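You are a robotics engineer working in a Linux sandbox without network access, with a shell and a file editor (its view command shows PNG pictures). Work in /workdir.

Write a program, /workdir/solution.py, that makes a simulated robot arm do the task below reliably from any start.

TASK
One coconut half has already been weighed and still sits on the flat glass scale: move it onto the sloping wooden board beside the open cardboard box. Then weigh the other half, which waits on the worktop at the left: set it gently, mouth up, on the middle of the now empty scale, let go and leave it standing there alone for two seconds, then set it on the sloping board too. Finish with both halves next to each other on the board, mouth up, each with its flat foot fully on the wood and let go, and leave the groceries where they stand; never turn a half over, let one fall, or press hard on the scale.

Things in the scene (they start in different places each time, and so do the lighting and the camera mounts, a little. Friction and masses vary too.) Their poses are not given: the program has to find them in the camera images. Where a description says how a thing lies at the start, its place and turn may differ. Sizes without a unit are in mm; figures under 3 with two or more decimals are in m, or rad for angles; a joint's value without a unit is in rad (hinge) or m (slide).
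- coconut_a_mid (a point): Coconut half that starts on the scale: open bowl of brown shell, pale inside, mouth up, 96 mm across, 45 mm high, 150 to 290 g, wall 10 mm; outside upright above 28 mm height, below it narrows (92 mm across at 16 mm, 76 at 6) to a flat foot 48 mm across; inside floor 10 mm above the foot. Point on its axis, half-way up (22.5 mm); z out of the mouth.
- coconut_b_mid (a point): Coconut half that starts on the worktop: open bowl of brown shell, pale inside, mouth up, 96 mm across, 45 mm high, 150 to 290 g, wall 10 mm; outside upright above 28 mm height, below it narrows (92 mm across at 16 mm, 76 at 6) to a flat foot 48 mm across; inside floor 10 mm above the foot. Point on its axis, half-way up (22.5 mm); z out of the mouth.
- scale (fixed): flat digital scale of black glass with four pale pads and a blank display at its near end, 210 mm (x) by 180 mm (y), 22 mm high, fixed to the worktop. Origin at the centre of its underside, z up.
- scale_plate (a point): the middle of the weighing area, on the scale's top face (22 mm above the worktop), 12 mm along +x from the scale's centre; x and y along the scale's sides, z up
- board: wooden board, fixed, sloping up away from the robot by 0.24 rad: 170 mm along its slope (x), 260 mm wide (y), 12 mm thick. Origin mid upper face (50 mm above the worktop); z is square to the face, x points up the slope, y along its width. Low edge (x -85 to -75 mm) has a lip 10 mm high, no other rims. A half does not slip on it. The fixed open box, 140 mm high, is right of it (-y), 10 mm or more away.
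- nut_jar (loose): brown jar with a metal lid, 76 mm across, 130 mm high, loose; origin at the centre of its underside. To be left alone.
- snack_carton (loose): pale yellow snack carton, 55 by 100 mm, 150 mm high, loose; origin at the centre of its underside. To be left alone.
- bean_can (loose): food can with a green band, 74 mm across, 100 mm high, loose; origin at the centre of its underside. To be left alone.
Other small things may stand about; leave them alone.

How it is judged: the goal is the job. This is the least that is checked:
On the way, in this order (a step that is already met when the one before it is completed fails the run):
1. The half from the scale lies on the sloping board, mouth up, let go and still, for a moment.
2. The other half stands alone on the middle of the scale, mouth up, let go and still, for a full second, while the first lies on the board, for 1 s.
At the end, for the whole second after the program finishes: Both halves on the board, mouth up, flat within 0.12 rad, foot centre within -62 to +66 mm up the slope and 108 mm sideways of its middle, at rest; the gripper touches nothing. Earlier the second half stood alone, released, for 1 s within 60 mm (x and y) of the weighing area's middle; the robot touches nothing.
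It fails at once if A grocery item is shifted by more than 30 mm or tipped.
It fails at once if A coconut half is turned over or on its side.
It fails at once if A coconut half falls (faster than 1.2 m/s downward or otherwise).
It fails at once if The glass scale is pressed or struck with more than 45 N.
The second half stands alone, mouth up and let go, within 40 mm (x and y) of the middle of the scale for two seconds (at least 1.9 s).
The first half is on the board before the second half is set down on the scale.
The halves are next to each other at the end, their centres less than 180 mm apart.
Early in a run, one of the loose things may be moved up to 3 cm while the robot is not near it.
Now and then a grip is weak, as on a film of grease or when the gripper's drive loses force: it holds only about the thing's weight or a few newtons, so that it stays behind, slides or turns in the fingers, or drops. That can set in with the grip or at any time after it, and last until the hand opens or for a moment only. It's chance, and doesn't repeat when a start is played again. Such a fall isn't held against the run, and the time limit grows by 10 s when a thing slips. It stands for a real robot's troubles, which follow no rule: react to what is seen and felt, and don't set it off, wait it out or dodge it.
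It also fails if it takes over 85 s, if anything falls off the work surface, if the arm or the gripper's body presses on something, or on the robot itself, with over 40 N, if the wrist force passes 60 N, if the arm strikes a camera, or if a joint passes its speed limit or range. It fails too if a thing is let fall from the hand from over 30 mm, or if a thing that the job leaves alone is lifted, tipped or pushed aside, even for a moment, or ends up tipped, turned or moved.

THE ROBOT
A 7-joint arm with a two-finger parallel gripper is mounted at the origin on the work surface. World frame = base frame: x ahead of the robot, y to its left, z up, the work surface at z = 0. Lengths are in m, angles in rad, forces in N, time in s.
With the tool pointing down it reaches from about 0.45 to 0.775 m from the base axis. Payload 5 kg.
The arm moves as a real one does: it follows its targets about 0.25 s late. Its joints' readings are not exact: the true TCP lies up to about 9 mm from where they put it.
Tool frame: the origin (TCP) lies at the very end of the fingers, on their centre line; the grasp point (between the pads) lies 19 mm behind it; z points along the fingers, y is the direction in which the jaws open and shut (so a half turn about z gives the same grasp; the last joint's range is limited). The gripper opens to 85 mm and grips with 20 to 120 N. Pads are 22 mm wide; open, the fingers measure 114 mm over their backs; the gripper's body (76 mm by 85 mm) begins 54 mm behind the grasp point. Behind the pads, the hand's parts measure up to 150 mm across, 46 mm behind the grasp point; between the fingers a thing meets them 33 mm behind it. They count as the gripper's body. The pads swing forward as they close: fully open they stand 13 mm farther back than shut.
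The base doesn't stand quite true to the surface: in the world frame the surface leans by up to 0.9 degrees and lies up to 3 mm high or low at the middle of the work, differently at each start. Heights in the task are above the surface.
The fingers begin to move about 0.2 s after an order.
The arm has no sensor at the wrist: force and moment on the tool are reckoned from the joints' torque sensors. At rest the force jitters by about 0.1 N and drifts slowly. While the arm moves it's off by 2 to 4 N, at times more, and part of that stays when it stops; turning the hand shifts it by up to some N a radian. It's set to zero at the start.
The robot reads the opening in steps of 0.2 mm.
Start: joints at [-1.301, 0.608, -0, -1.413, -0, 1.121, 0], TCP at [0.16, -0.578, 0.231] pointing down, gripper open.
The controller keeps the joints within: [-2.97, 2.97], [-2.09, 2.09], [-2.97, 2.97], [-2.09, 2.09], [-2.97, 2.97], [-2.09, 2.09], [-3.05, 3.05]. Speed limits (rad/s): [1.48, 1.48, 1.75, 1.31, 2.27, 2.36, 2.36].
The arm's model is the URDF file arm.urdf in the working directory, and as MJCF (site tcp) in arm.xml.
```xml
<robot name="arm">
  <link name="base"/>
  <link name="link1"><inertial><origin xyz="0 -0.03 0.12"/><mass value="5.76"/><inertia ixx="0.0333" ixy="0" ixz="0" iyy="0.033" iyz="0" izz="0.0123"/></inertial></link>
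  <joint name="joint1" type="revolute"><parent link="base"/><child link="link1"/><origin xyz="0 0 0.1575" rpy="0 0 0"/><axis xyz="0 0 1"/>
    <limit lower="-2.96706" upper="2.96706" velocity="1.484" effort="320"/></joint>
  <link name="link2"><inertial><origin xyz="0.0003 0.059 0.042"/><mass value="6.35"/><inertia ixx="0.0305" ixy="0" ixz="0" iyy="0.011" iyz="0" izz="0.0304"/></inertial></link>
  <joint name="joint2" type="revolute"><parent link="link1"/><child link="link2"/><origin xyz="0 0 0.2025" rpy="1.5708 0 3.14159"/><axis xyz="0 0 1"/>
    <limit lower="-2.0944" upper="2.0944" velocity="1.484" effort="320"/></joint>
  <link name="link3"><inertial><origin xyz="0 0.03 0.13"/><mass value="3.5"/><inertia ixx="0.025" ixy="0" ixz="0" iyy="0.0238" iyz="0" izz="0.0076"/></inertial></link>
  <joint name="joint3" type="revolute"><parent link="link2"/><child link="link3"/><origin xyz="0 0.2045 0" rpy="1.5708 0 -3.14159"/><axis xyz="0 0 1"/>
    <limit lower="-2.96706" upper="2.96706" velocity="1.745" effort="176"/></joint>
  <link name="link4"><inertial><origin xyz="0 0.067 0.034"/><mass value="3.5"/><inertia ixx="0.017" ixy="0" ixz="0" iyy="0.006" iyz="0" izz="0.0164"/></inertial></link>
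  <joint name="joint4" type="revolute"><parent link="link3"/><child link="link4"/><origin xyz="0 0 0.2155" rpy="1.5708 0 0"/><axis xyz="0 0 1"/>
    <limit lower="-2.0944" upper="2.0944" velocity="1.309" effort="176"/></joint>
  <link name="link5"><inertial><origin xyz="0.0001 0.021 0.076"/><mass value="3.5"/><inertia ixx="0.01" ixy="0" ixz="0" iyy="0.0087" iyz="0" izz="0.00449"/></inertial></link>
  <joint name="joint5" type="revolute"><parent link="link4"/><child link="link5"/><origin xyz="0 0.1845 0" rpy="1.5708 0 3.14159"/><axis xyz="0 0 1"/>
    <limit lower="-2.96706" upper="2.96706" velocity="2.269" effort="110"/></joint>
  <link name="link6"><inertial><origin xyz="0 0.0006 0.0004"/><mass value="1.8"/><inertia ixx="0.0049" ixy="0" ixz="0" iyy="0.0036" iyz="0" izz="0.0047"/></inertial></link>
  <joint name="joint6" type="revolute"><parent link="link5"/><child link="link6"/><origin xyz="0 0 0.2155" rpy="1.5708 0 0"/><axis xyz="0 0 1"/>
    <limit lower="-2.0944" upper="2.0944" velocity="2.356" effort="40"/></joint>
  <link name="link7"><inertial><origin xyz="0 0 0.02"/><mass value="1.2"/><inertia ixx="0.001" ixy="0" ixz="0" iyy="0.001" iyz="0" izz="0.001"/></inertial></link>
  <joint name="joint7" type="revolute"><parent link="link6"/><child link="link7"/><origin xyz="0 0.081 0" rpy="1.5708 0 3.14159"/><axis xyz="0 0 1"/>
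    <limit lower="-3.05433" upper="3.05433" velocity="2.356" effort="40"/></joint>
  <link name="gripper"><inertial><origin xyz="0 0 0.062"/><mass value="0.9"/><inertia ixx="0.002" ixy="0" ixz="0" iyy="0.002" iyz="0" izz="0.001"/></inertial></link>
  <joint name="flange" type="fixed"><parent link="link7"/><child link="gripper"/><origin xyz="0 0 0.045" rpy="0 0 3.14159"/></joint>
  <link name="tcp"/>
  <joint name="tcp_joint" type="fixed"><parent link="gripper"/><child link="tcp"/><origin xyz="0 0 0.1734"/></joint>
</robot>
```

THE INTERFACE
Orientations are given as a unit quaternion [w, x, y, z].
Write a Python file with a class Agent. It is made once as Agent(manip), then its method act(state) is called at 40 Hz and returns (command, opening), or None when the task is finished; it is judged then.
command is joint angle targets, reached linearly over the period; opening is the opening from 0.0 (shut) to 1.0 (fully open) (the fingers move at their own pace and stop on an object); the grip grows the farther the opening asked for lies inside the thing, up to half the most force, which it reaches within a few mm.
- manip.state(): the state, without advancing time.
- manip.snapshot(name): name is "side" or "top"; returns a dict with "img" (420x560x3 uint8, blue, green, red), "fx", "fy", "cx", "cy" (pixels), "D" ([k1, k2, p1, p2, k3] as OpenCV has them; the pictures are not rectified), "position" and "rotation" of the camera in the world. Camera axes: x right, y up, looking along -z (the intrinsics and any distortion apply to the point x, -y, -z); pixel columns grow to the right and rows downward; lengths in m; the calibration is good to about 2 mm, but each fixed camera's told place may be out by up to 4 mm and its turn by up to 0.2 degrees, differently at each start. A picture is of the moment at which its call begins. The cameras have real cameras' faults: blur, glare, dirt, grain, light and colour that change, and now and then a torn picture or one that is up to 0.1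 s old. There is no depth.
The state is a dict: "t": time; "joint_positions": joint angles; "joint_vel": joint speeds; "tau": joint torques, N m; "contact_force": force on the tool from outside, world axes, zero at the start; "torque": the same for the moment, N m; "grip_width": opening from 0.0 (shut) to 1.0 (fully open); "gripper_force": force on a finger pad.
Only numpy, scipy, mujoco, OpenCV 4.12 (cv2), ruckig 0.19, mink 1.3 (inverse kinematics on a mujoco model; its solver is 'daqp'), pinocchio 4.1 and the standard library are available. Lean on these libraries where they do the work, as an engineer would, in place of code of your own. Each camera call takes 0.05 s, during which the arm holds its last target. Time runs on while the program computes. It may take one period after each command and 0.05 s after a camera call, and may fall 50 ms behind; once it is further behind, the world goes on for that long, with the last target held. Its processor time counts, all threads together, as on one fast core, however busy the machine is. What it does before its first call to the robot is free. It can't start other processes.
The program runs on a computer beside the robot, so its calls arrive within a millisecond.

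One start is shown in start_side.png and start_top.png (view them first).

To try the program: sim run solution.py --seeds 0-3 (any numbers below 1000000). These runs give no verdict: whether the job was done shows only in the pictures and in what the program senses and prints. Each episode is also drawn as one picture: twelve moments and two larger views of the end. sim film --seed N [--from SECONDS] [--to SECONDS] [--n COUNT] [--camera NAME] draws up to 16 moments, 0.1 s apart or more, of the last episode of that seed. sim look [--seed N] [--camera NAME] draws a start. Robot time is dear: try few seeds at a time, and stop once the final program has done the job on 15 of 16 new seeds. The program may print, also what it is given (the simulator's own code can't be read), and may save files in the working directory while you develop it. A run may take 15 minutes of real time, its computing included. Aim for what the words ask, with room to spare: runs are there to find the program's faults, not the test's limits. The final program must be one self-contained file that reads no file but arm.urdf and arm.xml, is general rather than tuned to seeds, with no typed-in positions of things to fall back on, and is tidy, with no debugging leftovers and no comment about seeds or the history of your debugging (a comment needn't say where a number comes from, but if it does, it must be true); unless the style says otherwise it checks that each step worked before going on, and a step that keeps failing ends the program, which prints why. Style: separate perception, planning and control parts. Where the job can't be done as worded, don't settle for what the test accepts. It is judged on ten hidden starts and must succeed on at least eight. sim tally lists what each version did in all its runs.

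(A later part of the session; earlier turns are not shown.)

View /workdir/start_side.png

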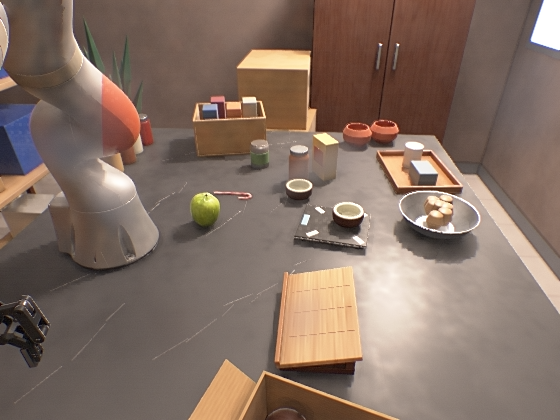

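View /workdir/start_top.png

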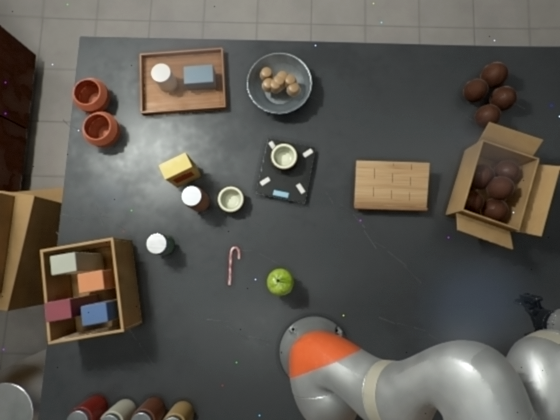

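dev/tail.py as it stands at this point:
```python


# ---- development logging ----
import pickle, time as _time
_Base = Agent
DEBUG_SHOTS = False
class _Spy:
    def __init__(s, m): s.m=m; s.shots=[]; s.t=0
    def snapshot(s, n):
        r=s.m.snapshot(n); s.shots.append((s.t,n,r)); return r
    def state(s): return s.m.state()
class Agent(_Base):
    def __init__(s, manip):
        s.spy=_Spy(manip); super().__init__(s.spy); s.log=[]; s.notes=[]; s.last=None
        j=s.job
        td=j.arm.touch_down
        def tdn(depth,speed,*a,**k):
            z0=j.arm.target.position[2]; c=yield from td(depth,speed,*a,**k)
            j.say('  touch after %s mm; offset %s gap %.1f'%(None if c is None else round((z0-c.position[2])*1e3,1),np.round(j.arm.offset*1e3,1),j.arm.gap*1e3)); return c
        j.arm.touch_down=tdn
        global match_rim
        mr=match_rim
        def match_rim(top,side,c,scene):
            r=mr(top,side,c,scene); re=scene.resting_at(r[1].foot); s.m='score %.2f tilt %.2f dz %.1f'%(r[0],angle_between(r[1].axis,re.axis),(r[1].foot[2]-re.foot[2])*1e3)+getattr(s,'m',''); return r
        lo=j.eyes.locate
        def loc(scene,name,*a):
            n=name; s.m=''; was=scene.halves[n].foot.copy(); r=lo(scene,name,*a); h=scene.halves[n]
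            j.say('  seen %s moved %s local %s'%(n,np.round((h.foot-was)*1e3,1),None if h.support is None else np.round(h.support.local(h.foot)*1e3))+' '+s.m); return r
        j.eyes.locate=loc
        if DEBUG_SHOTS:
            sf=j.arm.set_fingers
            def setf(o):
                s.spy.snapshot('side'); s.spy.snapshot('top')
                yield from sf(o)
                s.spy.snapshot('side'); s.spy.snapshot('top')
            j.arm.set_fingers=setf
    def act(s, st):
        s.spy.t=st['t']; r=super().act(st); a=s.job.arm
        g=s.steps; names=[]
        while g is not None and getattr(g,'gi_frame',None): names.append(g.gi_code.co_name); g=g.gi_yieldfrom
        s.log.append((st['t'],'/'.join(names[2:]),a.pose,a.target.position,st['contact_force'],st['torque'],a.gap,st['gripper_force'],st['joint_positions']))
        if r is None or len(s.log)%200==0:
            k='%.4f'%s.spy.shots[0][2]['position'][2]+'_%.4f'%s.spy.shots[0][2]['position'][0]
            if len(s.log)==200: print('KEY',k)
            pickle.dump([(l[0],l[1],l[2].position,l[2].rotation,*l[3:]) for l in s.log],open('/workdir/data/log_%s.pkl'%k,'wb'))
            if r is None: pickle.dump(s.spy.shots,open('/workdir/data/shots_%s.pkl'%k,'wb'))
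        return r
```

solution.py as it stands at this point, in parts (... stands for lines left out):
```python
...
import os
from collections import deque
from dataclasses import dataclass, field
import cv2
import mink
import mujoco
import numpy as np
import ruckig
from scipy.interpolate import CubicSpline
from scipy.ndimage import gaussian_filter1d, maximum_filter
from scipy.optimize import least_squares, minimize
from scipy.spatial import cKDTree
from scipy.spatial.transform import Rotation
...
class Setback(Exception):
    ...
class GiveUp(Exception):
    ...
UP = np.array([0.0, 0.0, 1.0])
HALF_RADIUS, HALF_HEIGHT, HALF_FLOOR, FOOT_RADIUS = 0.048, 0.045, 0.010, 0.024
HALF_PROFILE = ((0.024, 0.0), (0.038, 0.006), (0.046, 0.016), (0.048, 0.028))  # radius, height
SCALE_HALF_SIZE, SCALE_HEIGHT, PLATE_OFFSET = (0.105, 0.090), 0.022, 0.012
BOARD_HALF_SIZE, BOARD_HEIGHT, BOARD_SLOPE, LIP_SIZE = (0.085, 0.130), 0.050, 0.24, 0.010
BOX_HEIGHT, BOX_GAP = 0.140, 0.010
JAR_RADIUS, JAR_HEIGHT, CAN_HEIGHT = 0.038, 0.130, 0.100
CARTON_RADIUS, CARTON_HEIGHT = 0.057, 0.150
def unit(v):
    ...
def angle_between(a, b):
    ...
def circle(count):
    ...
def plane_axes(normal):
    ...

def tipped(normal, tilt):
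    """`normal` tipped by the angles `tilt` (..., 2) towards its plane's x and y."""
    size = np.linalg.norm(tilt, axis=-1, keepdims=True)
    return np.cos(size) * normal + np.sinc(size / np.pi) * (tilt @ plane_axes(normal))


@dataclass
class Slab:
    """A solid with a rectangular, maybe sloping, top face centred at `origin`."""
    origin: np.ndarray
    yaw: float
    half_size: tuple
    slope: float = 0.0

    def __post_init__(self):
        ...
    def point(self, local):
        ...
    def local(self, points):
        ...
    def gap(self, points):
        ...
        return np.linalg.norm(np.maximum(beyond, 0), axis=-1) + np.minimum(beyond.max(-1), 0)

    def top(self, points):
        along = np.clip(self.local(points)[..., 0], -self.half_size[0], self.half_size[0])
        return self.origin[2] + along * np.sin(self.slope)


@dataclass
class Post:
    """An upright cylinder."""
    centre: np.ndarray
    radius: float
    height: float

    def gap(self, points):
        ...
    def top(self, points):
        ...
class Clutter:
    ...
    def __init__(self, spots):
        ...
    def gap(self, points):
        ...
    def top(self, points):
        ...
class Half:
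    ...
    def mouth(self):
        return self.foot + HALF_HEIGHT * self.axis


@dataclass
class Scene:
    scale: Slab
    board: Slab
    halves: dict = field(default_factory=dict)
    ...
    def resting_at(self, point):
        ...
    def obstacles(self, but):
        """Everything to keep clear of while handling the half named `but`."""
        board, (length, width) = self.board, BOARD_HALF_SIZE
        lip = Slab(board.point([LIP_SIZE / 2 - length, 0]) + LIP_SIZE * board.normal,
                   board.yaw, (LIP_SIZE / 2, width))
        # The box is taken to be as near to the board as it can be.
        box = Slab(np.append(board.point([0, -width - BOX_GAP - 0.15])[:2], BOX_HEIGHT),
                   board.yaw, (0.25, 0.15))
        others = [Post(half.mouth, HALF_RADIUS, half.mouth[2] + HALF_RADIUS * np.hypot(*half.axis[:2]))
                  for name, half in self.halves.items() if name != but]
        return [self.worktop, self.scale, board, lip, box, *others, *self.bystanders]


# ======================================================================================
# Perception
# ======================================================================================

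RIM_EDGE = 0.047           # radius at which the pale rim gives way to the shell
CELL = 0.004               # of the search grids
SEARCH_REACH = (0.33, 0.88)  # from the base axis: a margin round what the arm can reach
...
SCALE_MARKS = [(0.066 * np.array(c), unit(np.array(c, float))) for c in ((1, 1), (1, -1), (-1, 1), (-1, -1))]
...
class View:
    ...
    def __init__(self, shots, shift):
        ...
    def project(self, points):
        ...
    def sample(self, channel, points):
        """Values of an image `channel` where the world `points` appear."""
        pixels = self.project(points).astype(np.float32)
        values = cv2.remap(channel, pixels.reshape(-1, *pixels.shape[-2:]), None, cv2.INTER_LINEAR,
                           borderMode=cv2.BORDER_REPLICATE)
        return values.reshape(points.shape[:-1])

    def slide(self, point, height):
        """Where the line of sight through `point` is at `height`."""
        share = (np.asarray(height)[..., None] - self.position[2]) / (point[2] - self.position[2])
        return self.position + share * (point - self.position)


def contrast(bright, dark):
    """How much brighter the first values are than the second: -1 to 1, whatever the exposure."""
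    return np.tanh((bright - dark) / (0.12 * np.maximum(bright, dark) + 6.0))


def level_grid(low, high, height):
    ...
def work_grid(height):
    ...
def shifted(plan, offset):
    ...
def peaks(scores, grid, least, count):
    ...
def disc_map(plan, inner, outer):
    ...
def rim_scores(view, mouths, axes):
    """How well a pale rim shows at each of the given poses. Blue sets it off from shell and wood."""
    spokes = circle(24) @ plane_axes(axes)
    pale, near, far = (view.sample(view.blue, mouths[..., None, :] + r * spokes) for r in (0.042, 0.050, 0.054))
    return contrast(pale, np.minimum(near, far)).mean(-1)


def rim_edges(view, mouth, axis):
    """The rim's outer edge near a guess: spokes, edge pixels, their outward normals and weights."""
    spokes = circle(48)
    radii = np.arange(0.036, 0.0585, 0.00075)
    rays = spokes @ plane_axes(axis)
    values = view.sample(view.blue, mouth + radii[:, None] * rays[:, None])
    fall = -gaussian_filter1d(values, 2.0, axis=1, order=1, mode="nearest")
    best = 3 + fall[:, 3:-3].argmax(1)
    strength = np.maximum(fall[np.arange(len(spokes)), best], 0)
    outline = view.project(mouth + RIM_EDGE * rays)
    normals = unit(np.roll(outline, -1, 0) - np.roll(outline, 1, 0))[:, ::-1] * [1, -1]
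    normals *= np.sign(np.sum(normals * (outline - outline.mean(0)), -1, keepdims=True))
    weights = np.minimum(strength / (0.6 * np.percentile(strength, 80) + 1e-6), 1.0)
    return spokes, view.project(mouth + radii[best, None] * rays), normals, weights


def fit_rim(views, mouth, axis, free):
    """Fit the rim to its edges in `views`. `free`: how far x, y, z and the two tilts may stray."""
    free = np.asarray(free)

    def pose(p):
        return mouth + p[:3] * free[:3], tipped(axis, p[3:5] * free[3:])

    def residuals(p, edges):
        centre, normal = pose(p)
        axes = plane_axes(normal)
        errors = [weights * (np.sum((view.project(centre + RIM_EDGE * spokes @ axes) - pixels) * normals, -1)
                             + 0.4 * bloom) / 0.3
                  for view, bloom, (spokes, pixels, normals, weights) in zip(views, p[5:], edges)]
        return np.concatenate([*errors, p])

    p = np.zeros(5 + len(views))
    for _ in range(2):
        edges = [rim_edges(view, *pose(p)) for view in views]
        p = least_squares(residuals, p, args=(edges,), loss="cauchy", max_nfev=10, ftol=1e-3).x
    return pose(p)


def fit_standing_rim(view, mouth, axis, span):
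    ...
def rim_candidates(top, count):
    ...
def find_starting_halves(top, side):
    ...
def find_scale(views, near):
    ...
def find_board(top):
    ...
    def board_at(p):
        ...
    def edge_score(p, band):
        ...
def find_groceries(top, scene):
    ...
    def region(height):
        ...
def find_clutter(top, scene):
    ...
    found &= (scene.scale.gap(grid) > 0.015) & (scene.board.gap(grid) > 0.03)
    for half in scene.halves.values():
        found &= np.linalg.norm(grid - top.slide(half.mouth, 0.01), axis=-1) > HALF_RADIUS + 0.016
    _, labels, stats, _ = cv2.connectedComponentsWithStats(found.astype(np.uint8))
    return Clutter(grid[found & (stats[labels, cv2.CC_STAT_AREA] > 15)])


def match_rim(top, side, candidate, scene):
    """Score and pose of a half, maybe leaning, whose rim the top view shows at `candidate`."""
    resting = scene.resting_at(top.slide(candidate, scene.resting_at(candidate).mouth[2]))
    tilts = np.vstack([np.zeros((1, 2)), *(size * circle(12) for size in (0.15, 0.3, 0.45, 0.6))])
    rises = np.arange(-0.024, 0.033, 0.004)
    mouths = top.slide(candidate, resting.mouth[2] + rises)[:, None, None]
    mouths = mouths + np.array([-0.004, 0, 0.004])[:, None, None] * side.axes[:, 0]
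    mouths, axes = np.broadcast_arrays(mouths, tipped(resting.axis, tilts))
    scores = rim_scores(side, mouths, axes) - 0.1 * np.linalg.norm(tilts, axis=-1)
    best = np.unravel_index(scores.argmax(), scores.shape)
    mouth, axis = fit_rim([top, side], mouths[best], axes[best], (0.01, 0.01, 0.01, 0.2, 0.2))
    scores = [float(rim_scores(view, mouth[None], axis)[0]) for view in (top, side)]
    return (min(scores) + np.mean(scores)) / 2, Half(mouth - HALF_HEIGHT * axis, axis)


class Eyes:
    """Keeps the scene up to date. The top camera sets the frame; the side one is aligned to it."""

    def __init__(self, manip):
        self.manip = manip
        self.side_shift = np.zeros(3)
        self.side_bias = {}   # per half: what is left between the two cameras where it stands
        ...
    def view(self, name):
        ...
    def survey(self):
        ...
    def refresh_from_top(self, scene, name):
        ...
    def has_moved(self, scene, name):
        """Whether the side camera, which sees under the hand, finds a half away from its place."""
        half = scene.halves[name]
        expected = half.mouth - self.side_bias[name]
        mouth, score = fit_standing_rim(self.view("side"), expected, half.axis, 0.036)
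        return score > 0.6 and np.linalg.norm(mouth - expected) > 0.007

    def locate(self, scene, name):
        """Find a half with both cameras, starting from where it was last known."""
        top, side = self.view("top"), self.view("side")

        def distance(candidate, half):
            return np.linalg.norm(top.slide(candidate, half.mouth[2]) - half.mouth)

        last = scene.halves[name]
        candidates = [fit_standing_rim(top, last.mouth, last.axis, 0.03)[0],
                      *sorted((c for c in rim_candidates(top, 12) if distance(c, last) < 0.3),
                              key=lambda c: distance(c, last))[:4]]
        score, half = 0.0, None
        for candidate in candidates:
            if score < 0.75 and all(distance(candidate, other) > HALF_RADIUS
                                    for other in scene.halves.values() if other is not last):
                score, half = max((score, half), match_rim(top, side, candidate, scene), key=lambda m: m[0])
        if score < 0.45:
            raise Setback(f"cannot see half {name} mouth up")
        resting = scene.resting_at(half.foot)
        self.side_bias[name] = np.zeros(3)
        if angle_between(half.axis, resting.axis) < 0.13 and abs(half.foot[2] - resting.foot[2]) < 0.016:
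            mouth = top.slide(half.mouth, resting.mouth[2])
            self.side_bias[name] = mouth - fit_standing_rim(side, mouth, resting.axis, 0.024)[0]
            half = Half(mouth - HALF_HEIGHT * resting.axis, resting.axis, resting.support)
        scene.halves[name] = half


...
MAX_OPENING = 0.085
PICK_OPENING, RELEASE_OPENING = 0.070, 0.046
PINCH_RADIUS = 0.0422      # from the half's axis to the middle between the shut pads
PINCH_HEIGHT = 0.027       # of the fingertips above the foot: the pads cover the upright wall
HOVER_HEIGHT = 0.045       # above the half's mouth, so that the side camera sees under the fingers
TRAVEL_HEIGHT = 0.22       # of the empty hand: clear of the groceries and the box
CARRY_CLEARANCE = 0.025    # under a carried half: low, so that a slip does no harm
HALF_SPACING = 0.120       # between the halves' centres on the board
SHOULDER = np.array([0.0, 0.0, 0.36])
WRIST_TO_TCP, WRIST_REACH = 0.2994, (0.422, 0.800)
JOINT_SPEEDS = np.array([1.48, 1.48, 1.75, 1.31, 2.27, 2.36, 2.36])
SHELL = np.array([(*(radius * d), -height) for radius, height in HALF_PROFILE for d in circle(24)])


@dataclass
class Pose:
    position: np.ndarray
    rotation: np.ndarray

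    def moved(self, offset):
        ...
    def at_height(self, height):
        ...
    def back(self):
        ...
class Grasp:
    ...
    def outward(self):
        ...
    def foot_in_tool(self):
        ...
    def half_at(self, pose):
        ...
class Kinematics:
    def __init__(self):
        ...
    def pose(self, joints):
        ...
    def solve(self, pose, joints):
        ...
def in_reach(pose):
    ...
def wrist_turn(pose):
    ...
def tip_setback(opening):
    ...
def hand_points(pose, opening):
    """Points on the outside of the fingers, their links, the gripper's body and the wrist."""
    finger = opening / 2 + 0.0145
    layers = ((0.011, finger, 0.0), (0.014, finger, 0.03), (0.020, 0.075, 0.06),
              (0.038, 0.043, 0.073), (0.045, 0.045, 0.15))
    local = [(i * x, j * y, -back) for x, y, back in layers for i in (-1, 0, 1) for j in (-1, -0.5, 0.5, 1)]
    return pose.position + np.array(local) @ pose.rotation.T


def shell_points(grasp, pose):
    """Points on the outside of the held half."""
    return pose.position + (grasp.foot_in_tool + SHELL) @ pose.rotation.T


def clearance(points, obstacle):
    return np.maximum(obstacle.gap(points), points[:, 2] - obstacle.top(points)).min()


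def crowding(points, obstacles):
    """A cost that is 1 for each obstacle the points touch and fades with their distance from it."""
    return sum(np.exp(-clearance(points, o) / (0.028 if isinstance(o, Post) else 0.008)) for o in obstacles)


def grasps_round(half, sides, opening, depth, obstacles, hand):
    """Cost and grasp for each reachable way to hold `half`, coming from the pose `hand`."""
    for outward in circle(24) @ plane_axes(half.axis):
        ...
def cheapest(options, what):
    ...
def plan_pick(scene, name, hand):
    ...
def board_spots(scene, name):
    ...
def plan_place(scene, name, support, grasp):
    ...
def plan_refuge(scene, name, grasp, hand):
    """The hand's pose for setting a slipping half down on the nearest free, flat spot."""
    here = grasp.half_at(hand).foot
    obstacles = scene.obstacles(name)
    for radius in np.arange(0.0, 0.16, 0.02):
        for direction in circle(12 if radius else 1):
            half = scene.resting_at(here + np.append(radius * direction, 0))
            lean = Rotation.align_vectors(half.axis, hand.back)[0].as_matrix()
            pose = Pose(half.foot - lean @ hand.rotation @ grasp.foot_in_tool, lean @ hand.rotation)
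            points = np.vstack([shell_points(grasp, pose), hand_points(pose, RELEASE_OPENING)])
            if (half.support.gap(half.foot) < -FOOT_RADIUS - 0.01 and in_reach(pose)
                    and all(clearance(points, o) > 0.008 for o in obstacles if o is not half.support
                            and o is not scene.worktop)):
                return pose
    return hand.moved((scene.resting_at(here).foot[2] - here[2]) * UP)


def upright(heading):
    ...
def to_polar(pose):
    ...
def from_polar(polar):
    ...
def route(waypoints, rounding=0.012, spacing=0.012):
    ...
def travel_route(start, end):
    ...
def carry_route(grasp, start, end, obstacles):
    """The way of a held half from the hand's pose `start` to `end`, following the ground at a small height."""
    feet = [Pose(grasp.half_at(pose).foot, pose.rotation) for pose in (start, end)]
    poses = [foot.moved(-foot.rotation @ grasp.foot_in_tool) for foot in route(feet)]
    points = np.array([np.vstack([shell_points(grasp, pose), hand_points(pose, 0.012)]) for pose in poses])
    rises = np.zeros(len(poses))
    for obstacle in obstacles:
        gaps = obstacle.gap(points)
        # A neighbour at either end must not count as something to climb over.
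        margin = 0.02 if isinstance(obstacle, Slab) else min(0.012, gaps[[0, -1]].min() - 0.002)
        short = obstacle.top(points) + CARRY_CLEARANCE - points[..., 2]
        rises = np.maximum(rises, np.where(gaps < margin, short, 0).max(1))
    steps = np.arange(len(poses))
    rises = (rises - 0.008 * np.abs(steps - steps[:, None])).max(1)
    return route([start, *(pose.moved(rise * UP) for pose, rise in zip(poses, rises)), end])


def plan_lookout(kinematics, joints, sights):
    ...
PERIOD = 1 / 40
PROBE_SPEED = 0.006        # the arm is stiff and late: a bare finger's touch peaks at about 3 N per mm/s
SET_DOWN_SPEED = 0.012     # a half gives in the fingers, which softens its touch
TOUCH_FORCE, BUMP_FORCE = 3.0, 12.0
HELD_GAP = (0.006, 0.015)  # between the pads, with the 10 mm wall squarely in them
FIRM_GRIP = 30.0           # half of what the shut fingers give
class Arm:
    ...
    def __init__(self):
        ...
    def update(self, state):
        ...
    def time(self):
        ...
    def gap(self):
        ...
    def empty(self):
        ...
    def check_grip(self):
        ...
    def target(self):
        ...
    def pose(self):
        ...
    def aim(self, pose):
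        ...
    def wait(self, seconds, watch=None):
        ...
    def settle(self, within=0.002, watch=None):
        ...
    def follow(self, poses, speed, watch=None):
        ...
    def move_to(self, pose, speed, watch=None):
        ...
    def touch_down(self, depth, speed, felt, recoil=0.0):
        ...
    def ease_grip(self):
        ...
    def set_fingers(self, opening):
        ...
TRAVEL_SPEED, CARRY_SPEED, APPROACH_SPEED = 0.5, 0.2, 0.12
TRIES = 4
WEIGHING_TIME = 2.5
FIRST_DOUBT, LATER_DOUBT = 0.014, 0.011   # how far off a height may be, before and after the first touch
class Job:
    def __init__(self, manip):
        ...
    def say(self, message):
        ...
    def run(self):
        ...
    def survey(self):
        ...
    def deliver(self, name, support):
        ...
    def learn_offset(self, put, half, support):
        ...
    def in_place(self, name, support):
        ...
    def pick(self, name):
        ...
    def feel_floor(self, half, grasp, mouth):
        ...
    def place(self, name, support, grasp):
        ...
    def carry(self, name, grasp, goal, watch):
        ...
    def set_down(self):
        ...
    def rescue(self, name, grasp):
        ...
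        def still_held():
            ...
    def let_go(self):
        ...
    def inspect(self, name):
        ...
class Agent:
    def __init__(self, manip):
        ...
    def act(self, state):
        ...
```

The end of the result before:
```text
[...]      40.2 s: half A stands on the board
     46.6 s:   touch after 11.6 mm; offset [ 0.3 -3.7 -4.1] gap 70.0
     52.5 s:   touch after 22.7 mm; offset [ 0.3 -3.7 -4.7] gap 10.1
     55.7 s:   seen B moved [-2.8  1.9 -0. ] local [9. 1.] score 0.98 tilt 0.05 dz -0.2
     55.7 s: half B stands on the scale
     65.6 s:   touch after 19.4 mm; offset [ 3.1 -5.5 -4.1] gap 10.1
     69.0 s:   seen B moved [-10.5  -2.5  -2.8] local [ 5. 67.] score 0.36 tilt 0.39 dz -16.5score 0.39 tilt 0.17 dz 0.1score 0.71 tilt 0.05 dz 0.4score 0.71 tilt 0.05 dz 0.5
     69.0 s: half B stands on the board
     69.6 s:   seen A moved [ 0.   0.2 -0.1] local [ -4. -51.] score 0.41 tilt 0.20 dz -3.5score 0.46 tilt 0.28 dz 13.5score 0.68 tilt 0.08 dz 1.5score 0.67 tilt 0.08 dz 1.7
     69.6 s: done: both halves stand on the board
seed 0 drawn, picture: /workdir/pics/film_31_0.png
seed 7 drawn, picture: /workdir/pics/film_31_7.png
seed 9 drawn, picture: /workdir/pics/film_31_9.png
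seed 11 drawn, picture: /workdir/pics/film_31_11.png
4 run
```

```bash
cd /workdir; cat > dev/crop.py <<'E'
import sys; sys.path.insert(0,'/workdir')
from solution import *
import pickle
rows=[]
for seed,tt in ((11,19.9),(11,69.5),(9,45.2)):
    S=pickle.load(open(f'data/shots{seed}.pkl','rb'))
    class M:
        i=-1
        def snapshot(s,n): s.i+=1; return S[s.i][2]
    e=Eyes(M()); sc=e.survey(); r=[]
    for n in ('top','side'):
        ss=sorted([x for x in S if x[1]==n],key=lambda x:abs(x[0]-tt))[:3]; v=View([x[2] for x in ss],np.zeros(3))
        u=v.project(sc.board.origin+.03*UP); w=90 if n=='top' else 150
        c=cv2.resize(cv2.getRectSubPix(v.image.astype(np.uint8),(w,w),tuple(u)),(450,450),interpolation=cv2.INTER_NEAREST)
        r+=[c,cv2.cvtColor(c[...,0],cv2.COLOR_GRAY2BGR)]
    rows.append(np.hstack(r))
cv2.imwrite('pics/o.png',np.vstack(rows))
E
python dev/crop.py
```

View /workdir/pics/o.png

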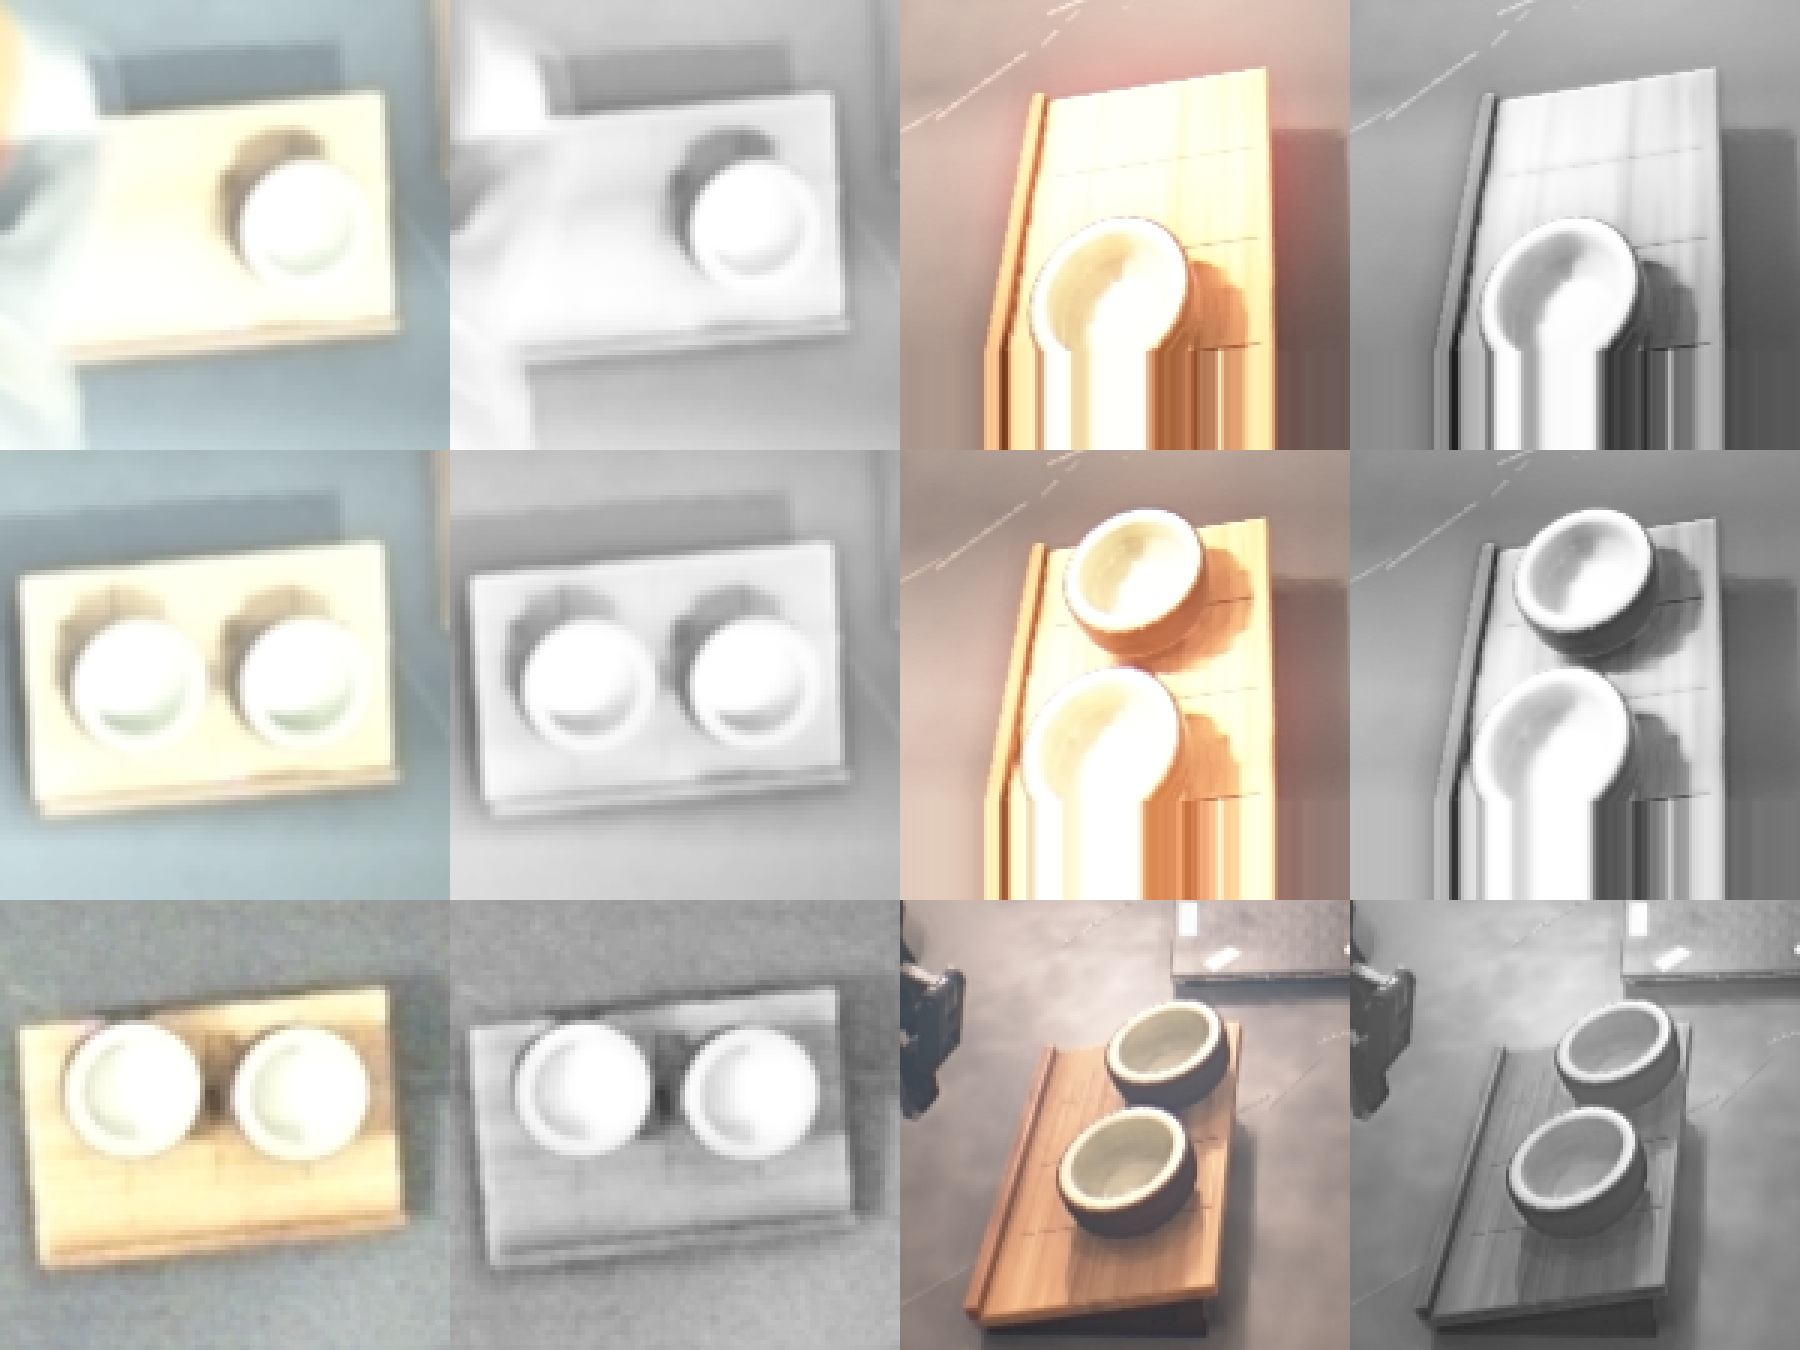

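```bash
cd /workdir; python - <<'E'
s=open('solution.py').read()
def rep(a,b):
    global s
    assert s.count(a)==1,a
    s=s.replace(a,b)
def between(a,b,new):
    global s
    i=s.index(a); j=s.index(b,i); s=s[:i]+new+s[j:]
rep('''    def slide(self''','''    def sees(self, points):
        pixels = self.project(points)
        return np.all((pixels >= 0) & (pixels <= np.array(self.blue.shape[::-1]) - 1), -1)

    def slide(self''')
rep('''    return np.tanh((bright - dark) / (0.12 * np.maximum(bright, dark) + 6.0))''',
'''    headroom = 255 - np.minimum(bright, dark)
    return np.tanh((bright - dark) / (0.12 * np.minimum(np.maximum(bright, dark), 2 * headroom) + 6.0))''')
rep('''    return contrast(pale, np.minimum(near, far)).mean(-1)''','''    seen = view.sees(mouths[..., None, :] + 0.054 * spokes)
    return (contrast(pale, np.minimum(near, far)) * seen).sum(-1) / np.maximum(seen.sum(-1), 14)''')
rep('''    strength = np.maximum(fall[np.arange(len(spokes)), best], 0)''','''    strength = np.maximum(fall[np.arange(len(spokes)), best], 0) * view.sees(mouth + radii[-1] * rays)''')
between("def match_rim(","class Eyes",'''def agreement(top_score, side_score):
    """One score for a rim from the two cameras' scores, weighted towards the worse."""
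    return (2 * min(top_score, side_score) + top_score + side_score) / 4


def match_leaning_half(top, side, standing):
    """Score and pose of a half of any tilt whose rim the top view shows where `standing` has it."""
    tilts = np.vstack([np.zeros((1, 2)), *(size * circle(12) for size in (0.15, 0.3, 0.45, 0.6))])
    mouths = top.slide(standing.mouth, standing.mouth[2] + np.arange(-0.024, 0.033, 0.004))[:, None, None]
    mouths = mouths + np.array([-0.004, 0, 0.004])[:, None, None] * side.axes[:, 0]
    mouths, axes = np.broadcast_arrays(mouths, tipped(standing.axis, tilts))
    scores = rim_scores(side, mouths, axes) - 0.1 * np.linalg.norm(tilts, axis=-1)
    best = np.unravel_index(scores.argmax(), scores.shape)
    mouth, axis = fit_rim([top, side], mouths[best], axes[best], (0.01, 0.01, 0.01, 0.2, 0.2))
    score = agreement(*(rim_scores(view, mouth[None], axis)[0] for view in (top, side)))
    return score, Half(mouth - HALF_HEIGHT * axis, axis)


def match_half(top, side, candidate, scene, name):
    """Score and pose of the half `name` at a rim `candidate` of the top view."""
    half = scene.standing_under(top, candidate)
    mouth, top_score = fit_standing_rim(top, half.mouth, half.axis, 0.006)
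    half = scene.standing_under(top, mouth)
    if not side.sees(half.mouth):
        return top_score, half
    score = agreement(top_score, fit_standing_rim(side, half.mouth, half.axis, 0.018)[1])
    if scene.is_free(half, name, 0.012):   # with nothing to lean on, it stands flat
        return score, half
    leaning_score, leaning = match_leaning_half(top, side, half)
    differs = angle_between(leaning.axis, half.axis) > 0.13 or abs(leaning.foot[2] - half.foot[2]) > 0.016
    return (leaning_score, leaning) if differs and leaning_score > score + 0.02 else (score, half)


''')
s=s.replace("scene.standing_under(top, ","standing_half(top, scene, ")
rep('''def agreement(''','''def standing_half(top, scene, rim):
    """The half that stands flat with its mouth where the top view shows the point `rim`."""
    half = scene.resting_at(rim)
    for _ in range(3):
        half = scene.resting_at(top.slide(rim, half.mouth[2]) - HALF_HEIGHT * half.axis)
    return half


def agreement(''')
rep("match_rim(top, side, candidate, scene), key=lambda m: m[0])","match_half(top, side, candidate, scene, name),\n                                  key=lambda match: match[0])")
between("        resting = scene.resting_at(half.foot)\n        self.side_bias","        scene.halves[name] = half",'''        self.side_bias[name] = half.mouth - fit_standing_rim(side, half.mouth, half.axis, 0.018)[0]
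''')
rep("return score > 0.6 and np.linalg","return score > 0.7 and np.linalg")
rep('''        return self.foot + HALF_HEIGHT * self.axis
''','''        return self.foot + HALF_HEIGHT * self.axis

    @property
    def shell(self):
        """Points on its outside."""
        spokes = circle(24) @ plane_axes(self.axis)
        return np.vstack([self.foot + radius * spokes + height * self.axis for radius, height in HALF_PROFILE])
''')
between("def shell_points","def crowding","")
rep('''@dataclass
class Half:''','''def clearance(points, obstacle):
    """How near the points come to an obstacle, sideways or from above."""
    return np.maximum(obstacle.gap(points), points[:, 2] - obstacle.top(points)).min()


@dataclass
class Half:''')
rep('''*self.bystanders]
''','''*self.bystanders]

    def is_free(self, half, name, margin):
        """Whether a standing half has its whole foot on its support and touches nothing else."""
        return half.support.gap(half.foot) < -FOOT_RADIUS - margin and all(
            clearance(half.shell, obstacle) > margin for obstacle in self.obstacles(name)
            if obstacle is not half.support and obstacle is not self.worktop)
''')
rep("SHELL = np.array([(*(radius * d), -height) for radius, height in HALF_PROFILE for d in circle(24)])\n","")
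rep("np.vstack([shell_points(grasp, pose), hand_points(pose, 0.012)])","np.vstack([grasp.half_at(pose).shell, hand_points(pose, 0.012)])")
between("            points = np.vstack([shell_points","                return pose",'''            if (in_reach(pose) and scene.is_free(half, name, 0.008)
                    and crowding(hand_points(pose, RELEASE_OPENING), obstacles) < 1.0):
''')
open('solution.py','w').write(s)
t=open('dev/tail.py').read()
t=t.replace("match_rim","match_half").replace("(top,side,c,scene)","(top,side,c,scene,nm)").replace("dz %.1f'","dz %.1f; '")
open('dev/tail.py','w').write(t)
E
cat > dev/replay.py <<'E'
import sys,time; sys.path.insert(0,'/workdir')
import solution; from solution import *
import pickle
for seed in eval(sys.argv[1]):
    S=pickle.load(open(f'data/shots{seed}.pkl','rb'))
    class M:
        i=-1
        def snapshot(s,n): s.i+=1; assert S[s.i][1]==n; return S[s.i][2]
    m=M(); e=Eyes(m); sc=e.survey()
    print('seed',seed)
    for k in range(6,len(S)-5,3):
        if S[k][1]=='top' and S[k+3][1]=='side' and S[k][0]==S[k+3][0] and S[k][0]>12:
            m.i=k-1; top,side=e.view('top'),e.view('side'); out=[]
            sc.halves={}
            for c in rim_candidates(top,12):
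                t0=time.process_time(); s,h=match_half(top,side,c,sc,'A')
                if s>.3: out.append('%.2f %s%s'%(s,np.round(h.foot*1e3).astype(int),'' if h.support else ' LEAN'))
            print('  %.1f'%S[k][0],' | '.join(out))
E
python dev/replay.py 11,9,0,7,4
```

```text
seed 11
  19.9 1.00 [599 259   0] | 0.91 [ 480 -502   51] | 0.42 [654 507   0] | 0.33 [645 471   0] | 0.56 [ 461 -389   22] LEAN | 0.67 [ 442 -407   43] | 0.38 [429 552   0] | 0.33 [472 422  28] LEAN | 0.55 [ 520 -508   60] | 0.45 [389   2   2] LEAN
  30.1 1.00 [599 259   0] | 0.80 [ 473 -507   49] | 0.42 [654 506   0] | 0.32 [ 570 -352   29] LEAN | 0.36 [457 444  23] LEAN | 0.37 [427 553   0] | 0.34 [645 470   0] | 0.50 [ 512 -394   61] | 0.32 [517 -85 -10] LEAN | 0.55 [ 444 -400   44] | 0.52 [ 523 -511   61]
  40.2 1.00 [599 259   0] | 0.93 [ 474 -502   49] | 0.41 [654 505   0] | 0.65 [ 451 -379   46] | 0.35 [656 480  14] LEAN | 0.45 [482 424   0] | 0.36 [429 552   0] | 0.48 [ 522 -511   61] | 0.32 [ 552 -357   40] LEAN
  55.7 1.00 [477  95  22] | 0.87 [ 469 -508   48] | 0.52 [ 445 -352   45] | 0.65 [ 443 -401   44] | 0.54 [428 563   0] | 0.39 [ 515 -377   38] LEAN | 0.48 [ 521 -509   60] | 0.40 [395  93  22]
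  69.0 0.94 [ 474 -502   49] | 0.91 [ 473 -384   51] | 0.39 [656 509   0] | 0.40 [427 553   0] | 0.39 [ 433 -353   42] | 0.37 [643 463   0] | 0.31 [481 418   0] | 0.49 [ 511 -393   61] | 0.47 [436  35  53] LEAN | 0.34 [399  84  22]
  69.6 0.96 [ 474 -384   52] | 0.96 [ 475 -502   50] | 0.38 [653 500   0] | 0.36 [483 419   0] | 0.31 [614  75   0] | 0.51 [ 511 -393   61] | 0.43 [429 551   0] | 0.57 [ 522 -510   61] | 0.35 [ 445 -353   45] | 0.36 [395  84  22]
seed 9
  17.5 1.00 [501 297   0] | 0.99 [ 426 -301   56] | 0.67 [ 325 -646    0] | 0.43 [ 393 -318   48] | 0.63 [ 698 -525    0] | 0.35 [ 381 -448    0] | 0.44 [ 434 -173   58] LEAN | 0.51 [396 542  44] LEAN | 0.37 [294 493 -18] LEAN
  33.2 0.93 [484 108  22] | 0.97 [ 426 -301   56] | 0.48 [472 325   0] | 0.44 [ 391 -318   47] | 0.37 [539 488   0] | 0.48 [ 439 -159   35] LEAN | 0.62 [ 698 -527    0] | 0.59 [ 461 -615    0]
  44.8 0.99 [ 426 -301   56] | 0.95 [ 431 -184   60] | 0.65 [ 326 -664    0] | 0.62 [ 457 -613    0] | 0.58 [ 699 -528    0] | 0.55 [ 305 -542    0] | 0.38 [ 403 -443    0]
  45.3 0.99 [ 426 -301   56] | 0.94 [ 431 -184   60] | 0.65 [ 319 -674    0] | 0.34 [538 489   0] | 0.65 [ 701 -521    0] | 0.52 [396 541  43] LEAN | 0.63 [ 457 -614    0] | 0.54 [ 298 -553    0] | 0.35 [ 383 -448    0] | 0.40 [290 511 -31] LEAN
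seed 0
  17.7 1.00 [ 518 -373   56] | 0.99 [562 251   0] | 0.64 [ 339 -660    0] | 0.39 [557 443   0] | 0.33 [668 495 -24] LEAN | 0.52 [ 316 -539    0] | 0.49 [ 443 -524    0] | 0.59 [ 494 -615    0] | 0.34 [ 503 -233   36] LEAN | 0.37 [ 548 -234   60]
  32.9 0.93 [545  76  22] | 0.99 [ 518 -373   56] | 0.37 [533 281   0] | 0.40 [480 254   0] | 0.36 [309 295   0] | 0.39 [265 346  39] LEAN | 0.39 [ 503 -234   36] LEAN | 0.54 [ 492 -619    0] | 0.52 [ 574 -603    0] | 0.36 [ 548 -234   60]
  45.1 1.00 [ 518 -373   56] | 1.00 [ 499 -250   48] | 0.64 [ 327 -668    0] | 0.37 [559 442   0] | 0.56 [ 314 -536    0] | 0.30 [667 495 -24] LEAN | 0.58 [ 494 -614    0] | 0.48 [ 489 -677    0] | 0.47 [ 576 -601    0] | 0.33 [333 509 -20] LEAN
  45.7 1.00 [ 518 -373   56] | 1.00 [ 499 -250   48] | 0.62 [ 316 -671    0] | 0.37 [558 442   0] | 0.56 [ 301 -546    0] | 0.34 [667 494 -22] LEAN | 0.55 [ 493 -615    0] | 0.48 [ 489 -679    0] | 0.32 [338 692   0] | 0.32 [331 508 -16] LEAN | 0.45 [ 576 -601    0]
seed 7
  19.4 1.00 [558 342   0] | 1.00 [ 568 -475   55] | 0.58 [390 611  45] LEAN | 0.70 [ 351 -670    0] | 0.40 [ 402 -498    0] | 0.50 [ 508 -399   41] | 0.42 [517 469   0] | 0.55 [ 397 -687    0] | 0.38 [ 589 -362   39] LEAN | 0.38 [636 497   0] | 0.32 [ 397 -419    0] | 0.53 [ 387 -618    0]
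  36.6 0.99 [457 -39  22] | 1.00 [ 568 -475   55] | 0.38 [287 157   0] | 0.50 [406 614   0] | 0.52 [ 508 -398   41] | 0.41 [517 469   0] | 0.39 [ 590 -362   38] LEAN | 0.58 [ 359 -704    0]
  49.1 1.00 [ 568 -474   55] | 1.00 [ 563 -350   55] | 0.59 [390 610  45] LEAN | 0.69 [ 347 -667    0] | 0.38 [ 383 -528    0] | 0.57 [ 395 -683    0] | 0.34 [ 398 -420    0] | 0.40 [ 510 -332   42] | 0.54 [ 384 -619    0] | 0.39 [636 497   0] | 0.46 [541 497  24] LEAN | 0.51 [ 496 -620    0]
  49.7 1.00 [ 568 -475   55] | 1.00 [ 563 -350   55] | 0.59 [391 611  45] LEAN | 0.70 [ 333 -668    0] | 0.61 [ 381 -533    0] | 0.41 [ 511 -332   42] | 0.55 [ 381 -683    0] | 0.38 [517 469   0] | 0.39 [636 497   0] | 0.52 [ 369 -619    0] | 0.49 [ 508 -457   41] | 0.32 [ 403 -425    0]
seed 4
  15.6 1.00 [587 230   0] | 0.99 [ 548 -305   52] | 0.69 [ 372 -659    0] | 0.70 [ 316 -632    0] | 0.36 [400 594   0] | 0.66 [ 435 -551    0] | 0.39 [ 484 -411    0] | 0.49 [ 511 -165   41] | 0.39 [490 495  22] LEAN | 0.49 [ 580 -207   59] | 0.40 [655 514   0] | 0.52 [ 573 -580    0]
  28.4 1.00 [602 170   0] | 0.99 [ 549 -305   52] | 0.52 [397 597   0] | 0.46 [584 -30  22] | 0.53 [ 576 -325   59] | 0.48 [ 616 -141   67] | 0.53 [ 570 -579    0] | 0.49 [ 504 -244   41] | 0.34 [655 514   0] | 0.44 [446 -25   0] | 0.43 [ 539 -140   48]
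  41.6 1.00 [613  -5  22] | 0.99 [ 549 -305   52] | 0.49 [560 103   0] | 0.44 [604 131   0] | 0.49 [404 613  -2] LEAN | 0.38 [518 250   0] | 0.52 [ 575 -324   59] | 0.49 [ 511 -164   41] | 0.32 [507 494   0] | 0.51 [ 571 -577    0] | 0.35 [655 514   0] | 0.50 [ 580 -207   59]
  55.8 0.99 [ 554 -186   52] | 0.99 [ 548 -305   52] | 0.69 [ 371 -659    0] | 0.69 [ 313 -632    0] | 0.48 [396 596  34] LEAN | 0.64 [ 431 -550    0] | 0.53 [ 580 -207   59] | 0.51 [ 582 -170   59] | 0.38 [499 488  29] LEAN | 0.51 [ 256 -592    0] | 0.55 [ 570 -581    0] | 0.49 [674 497   0]
```

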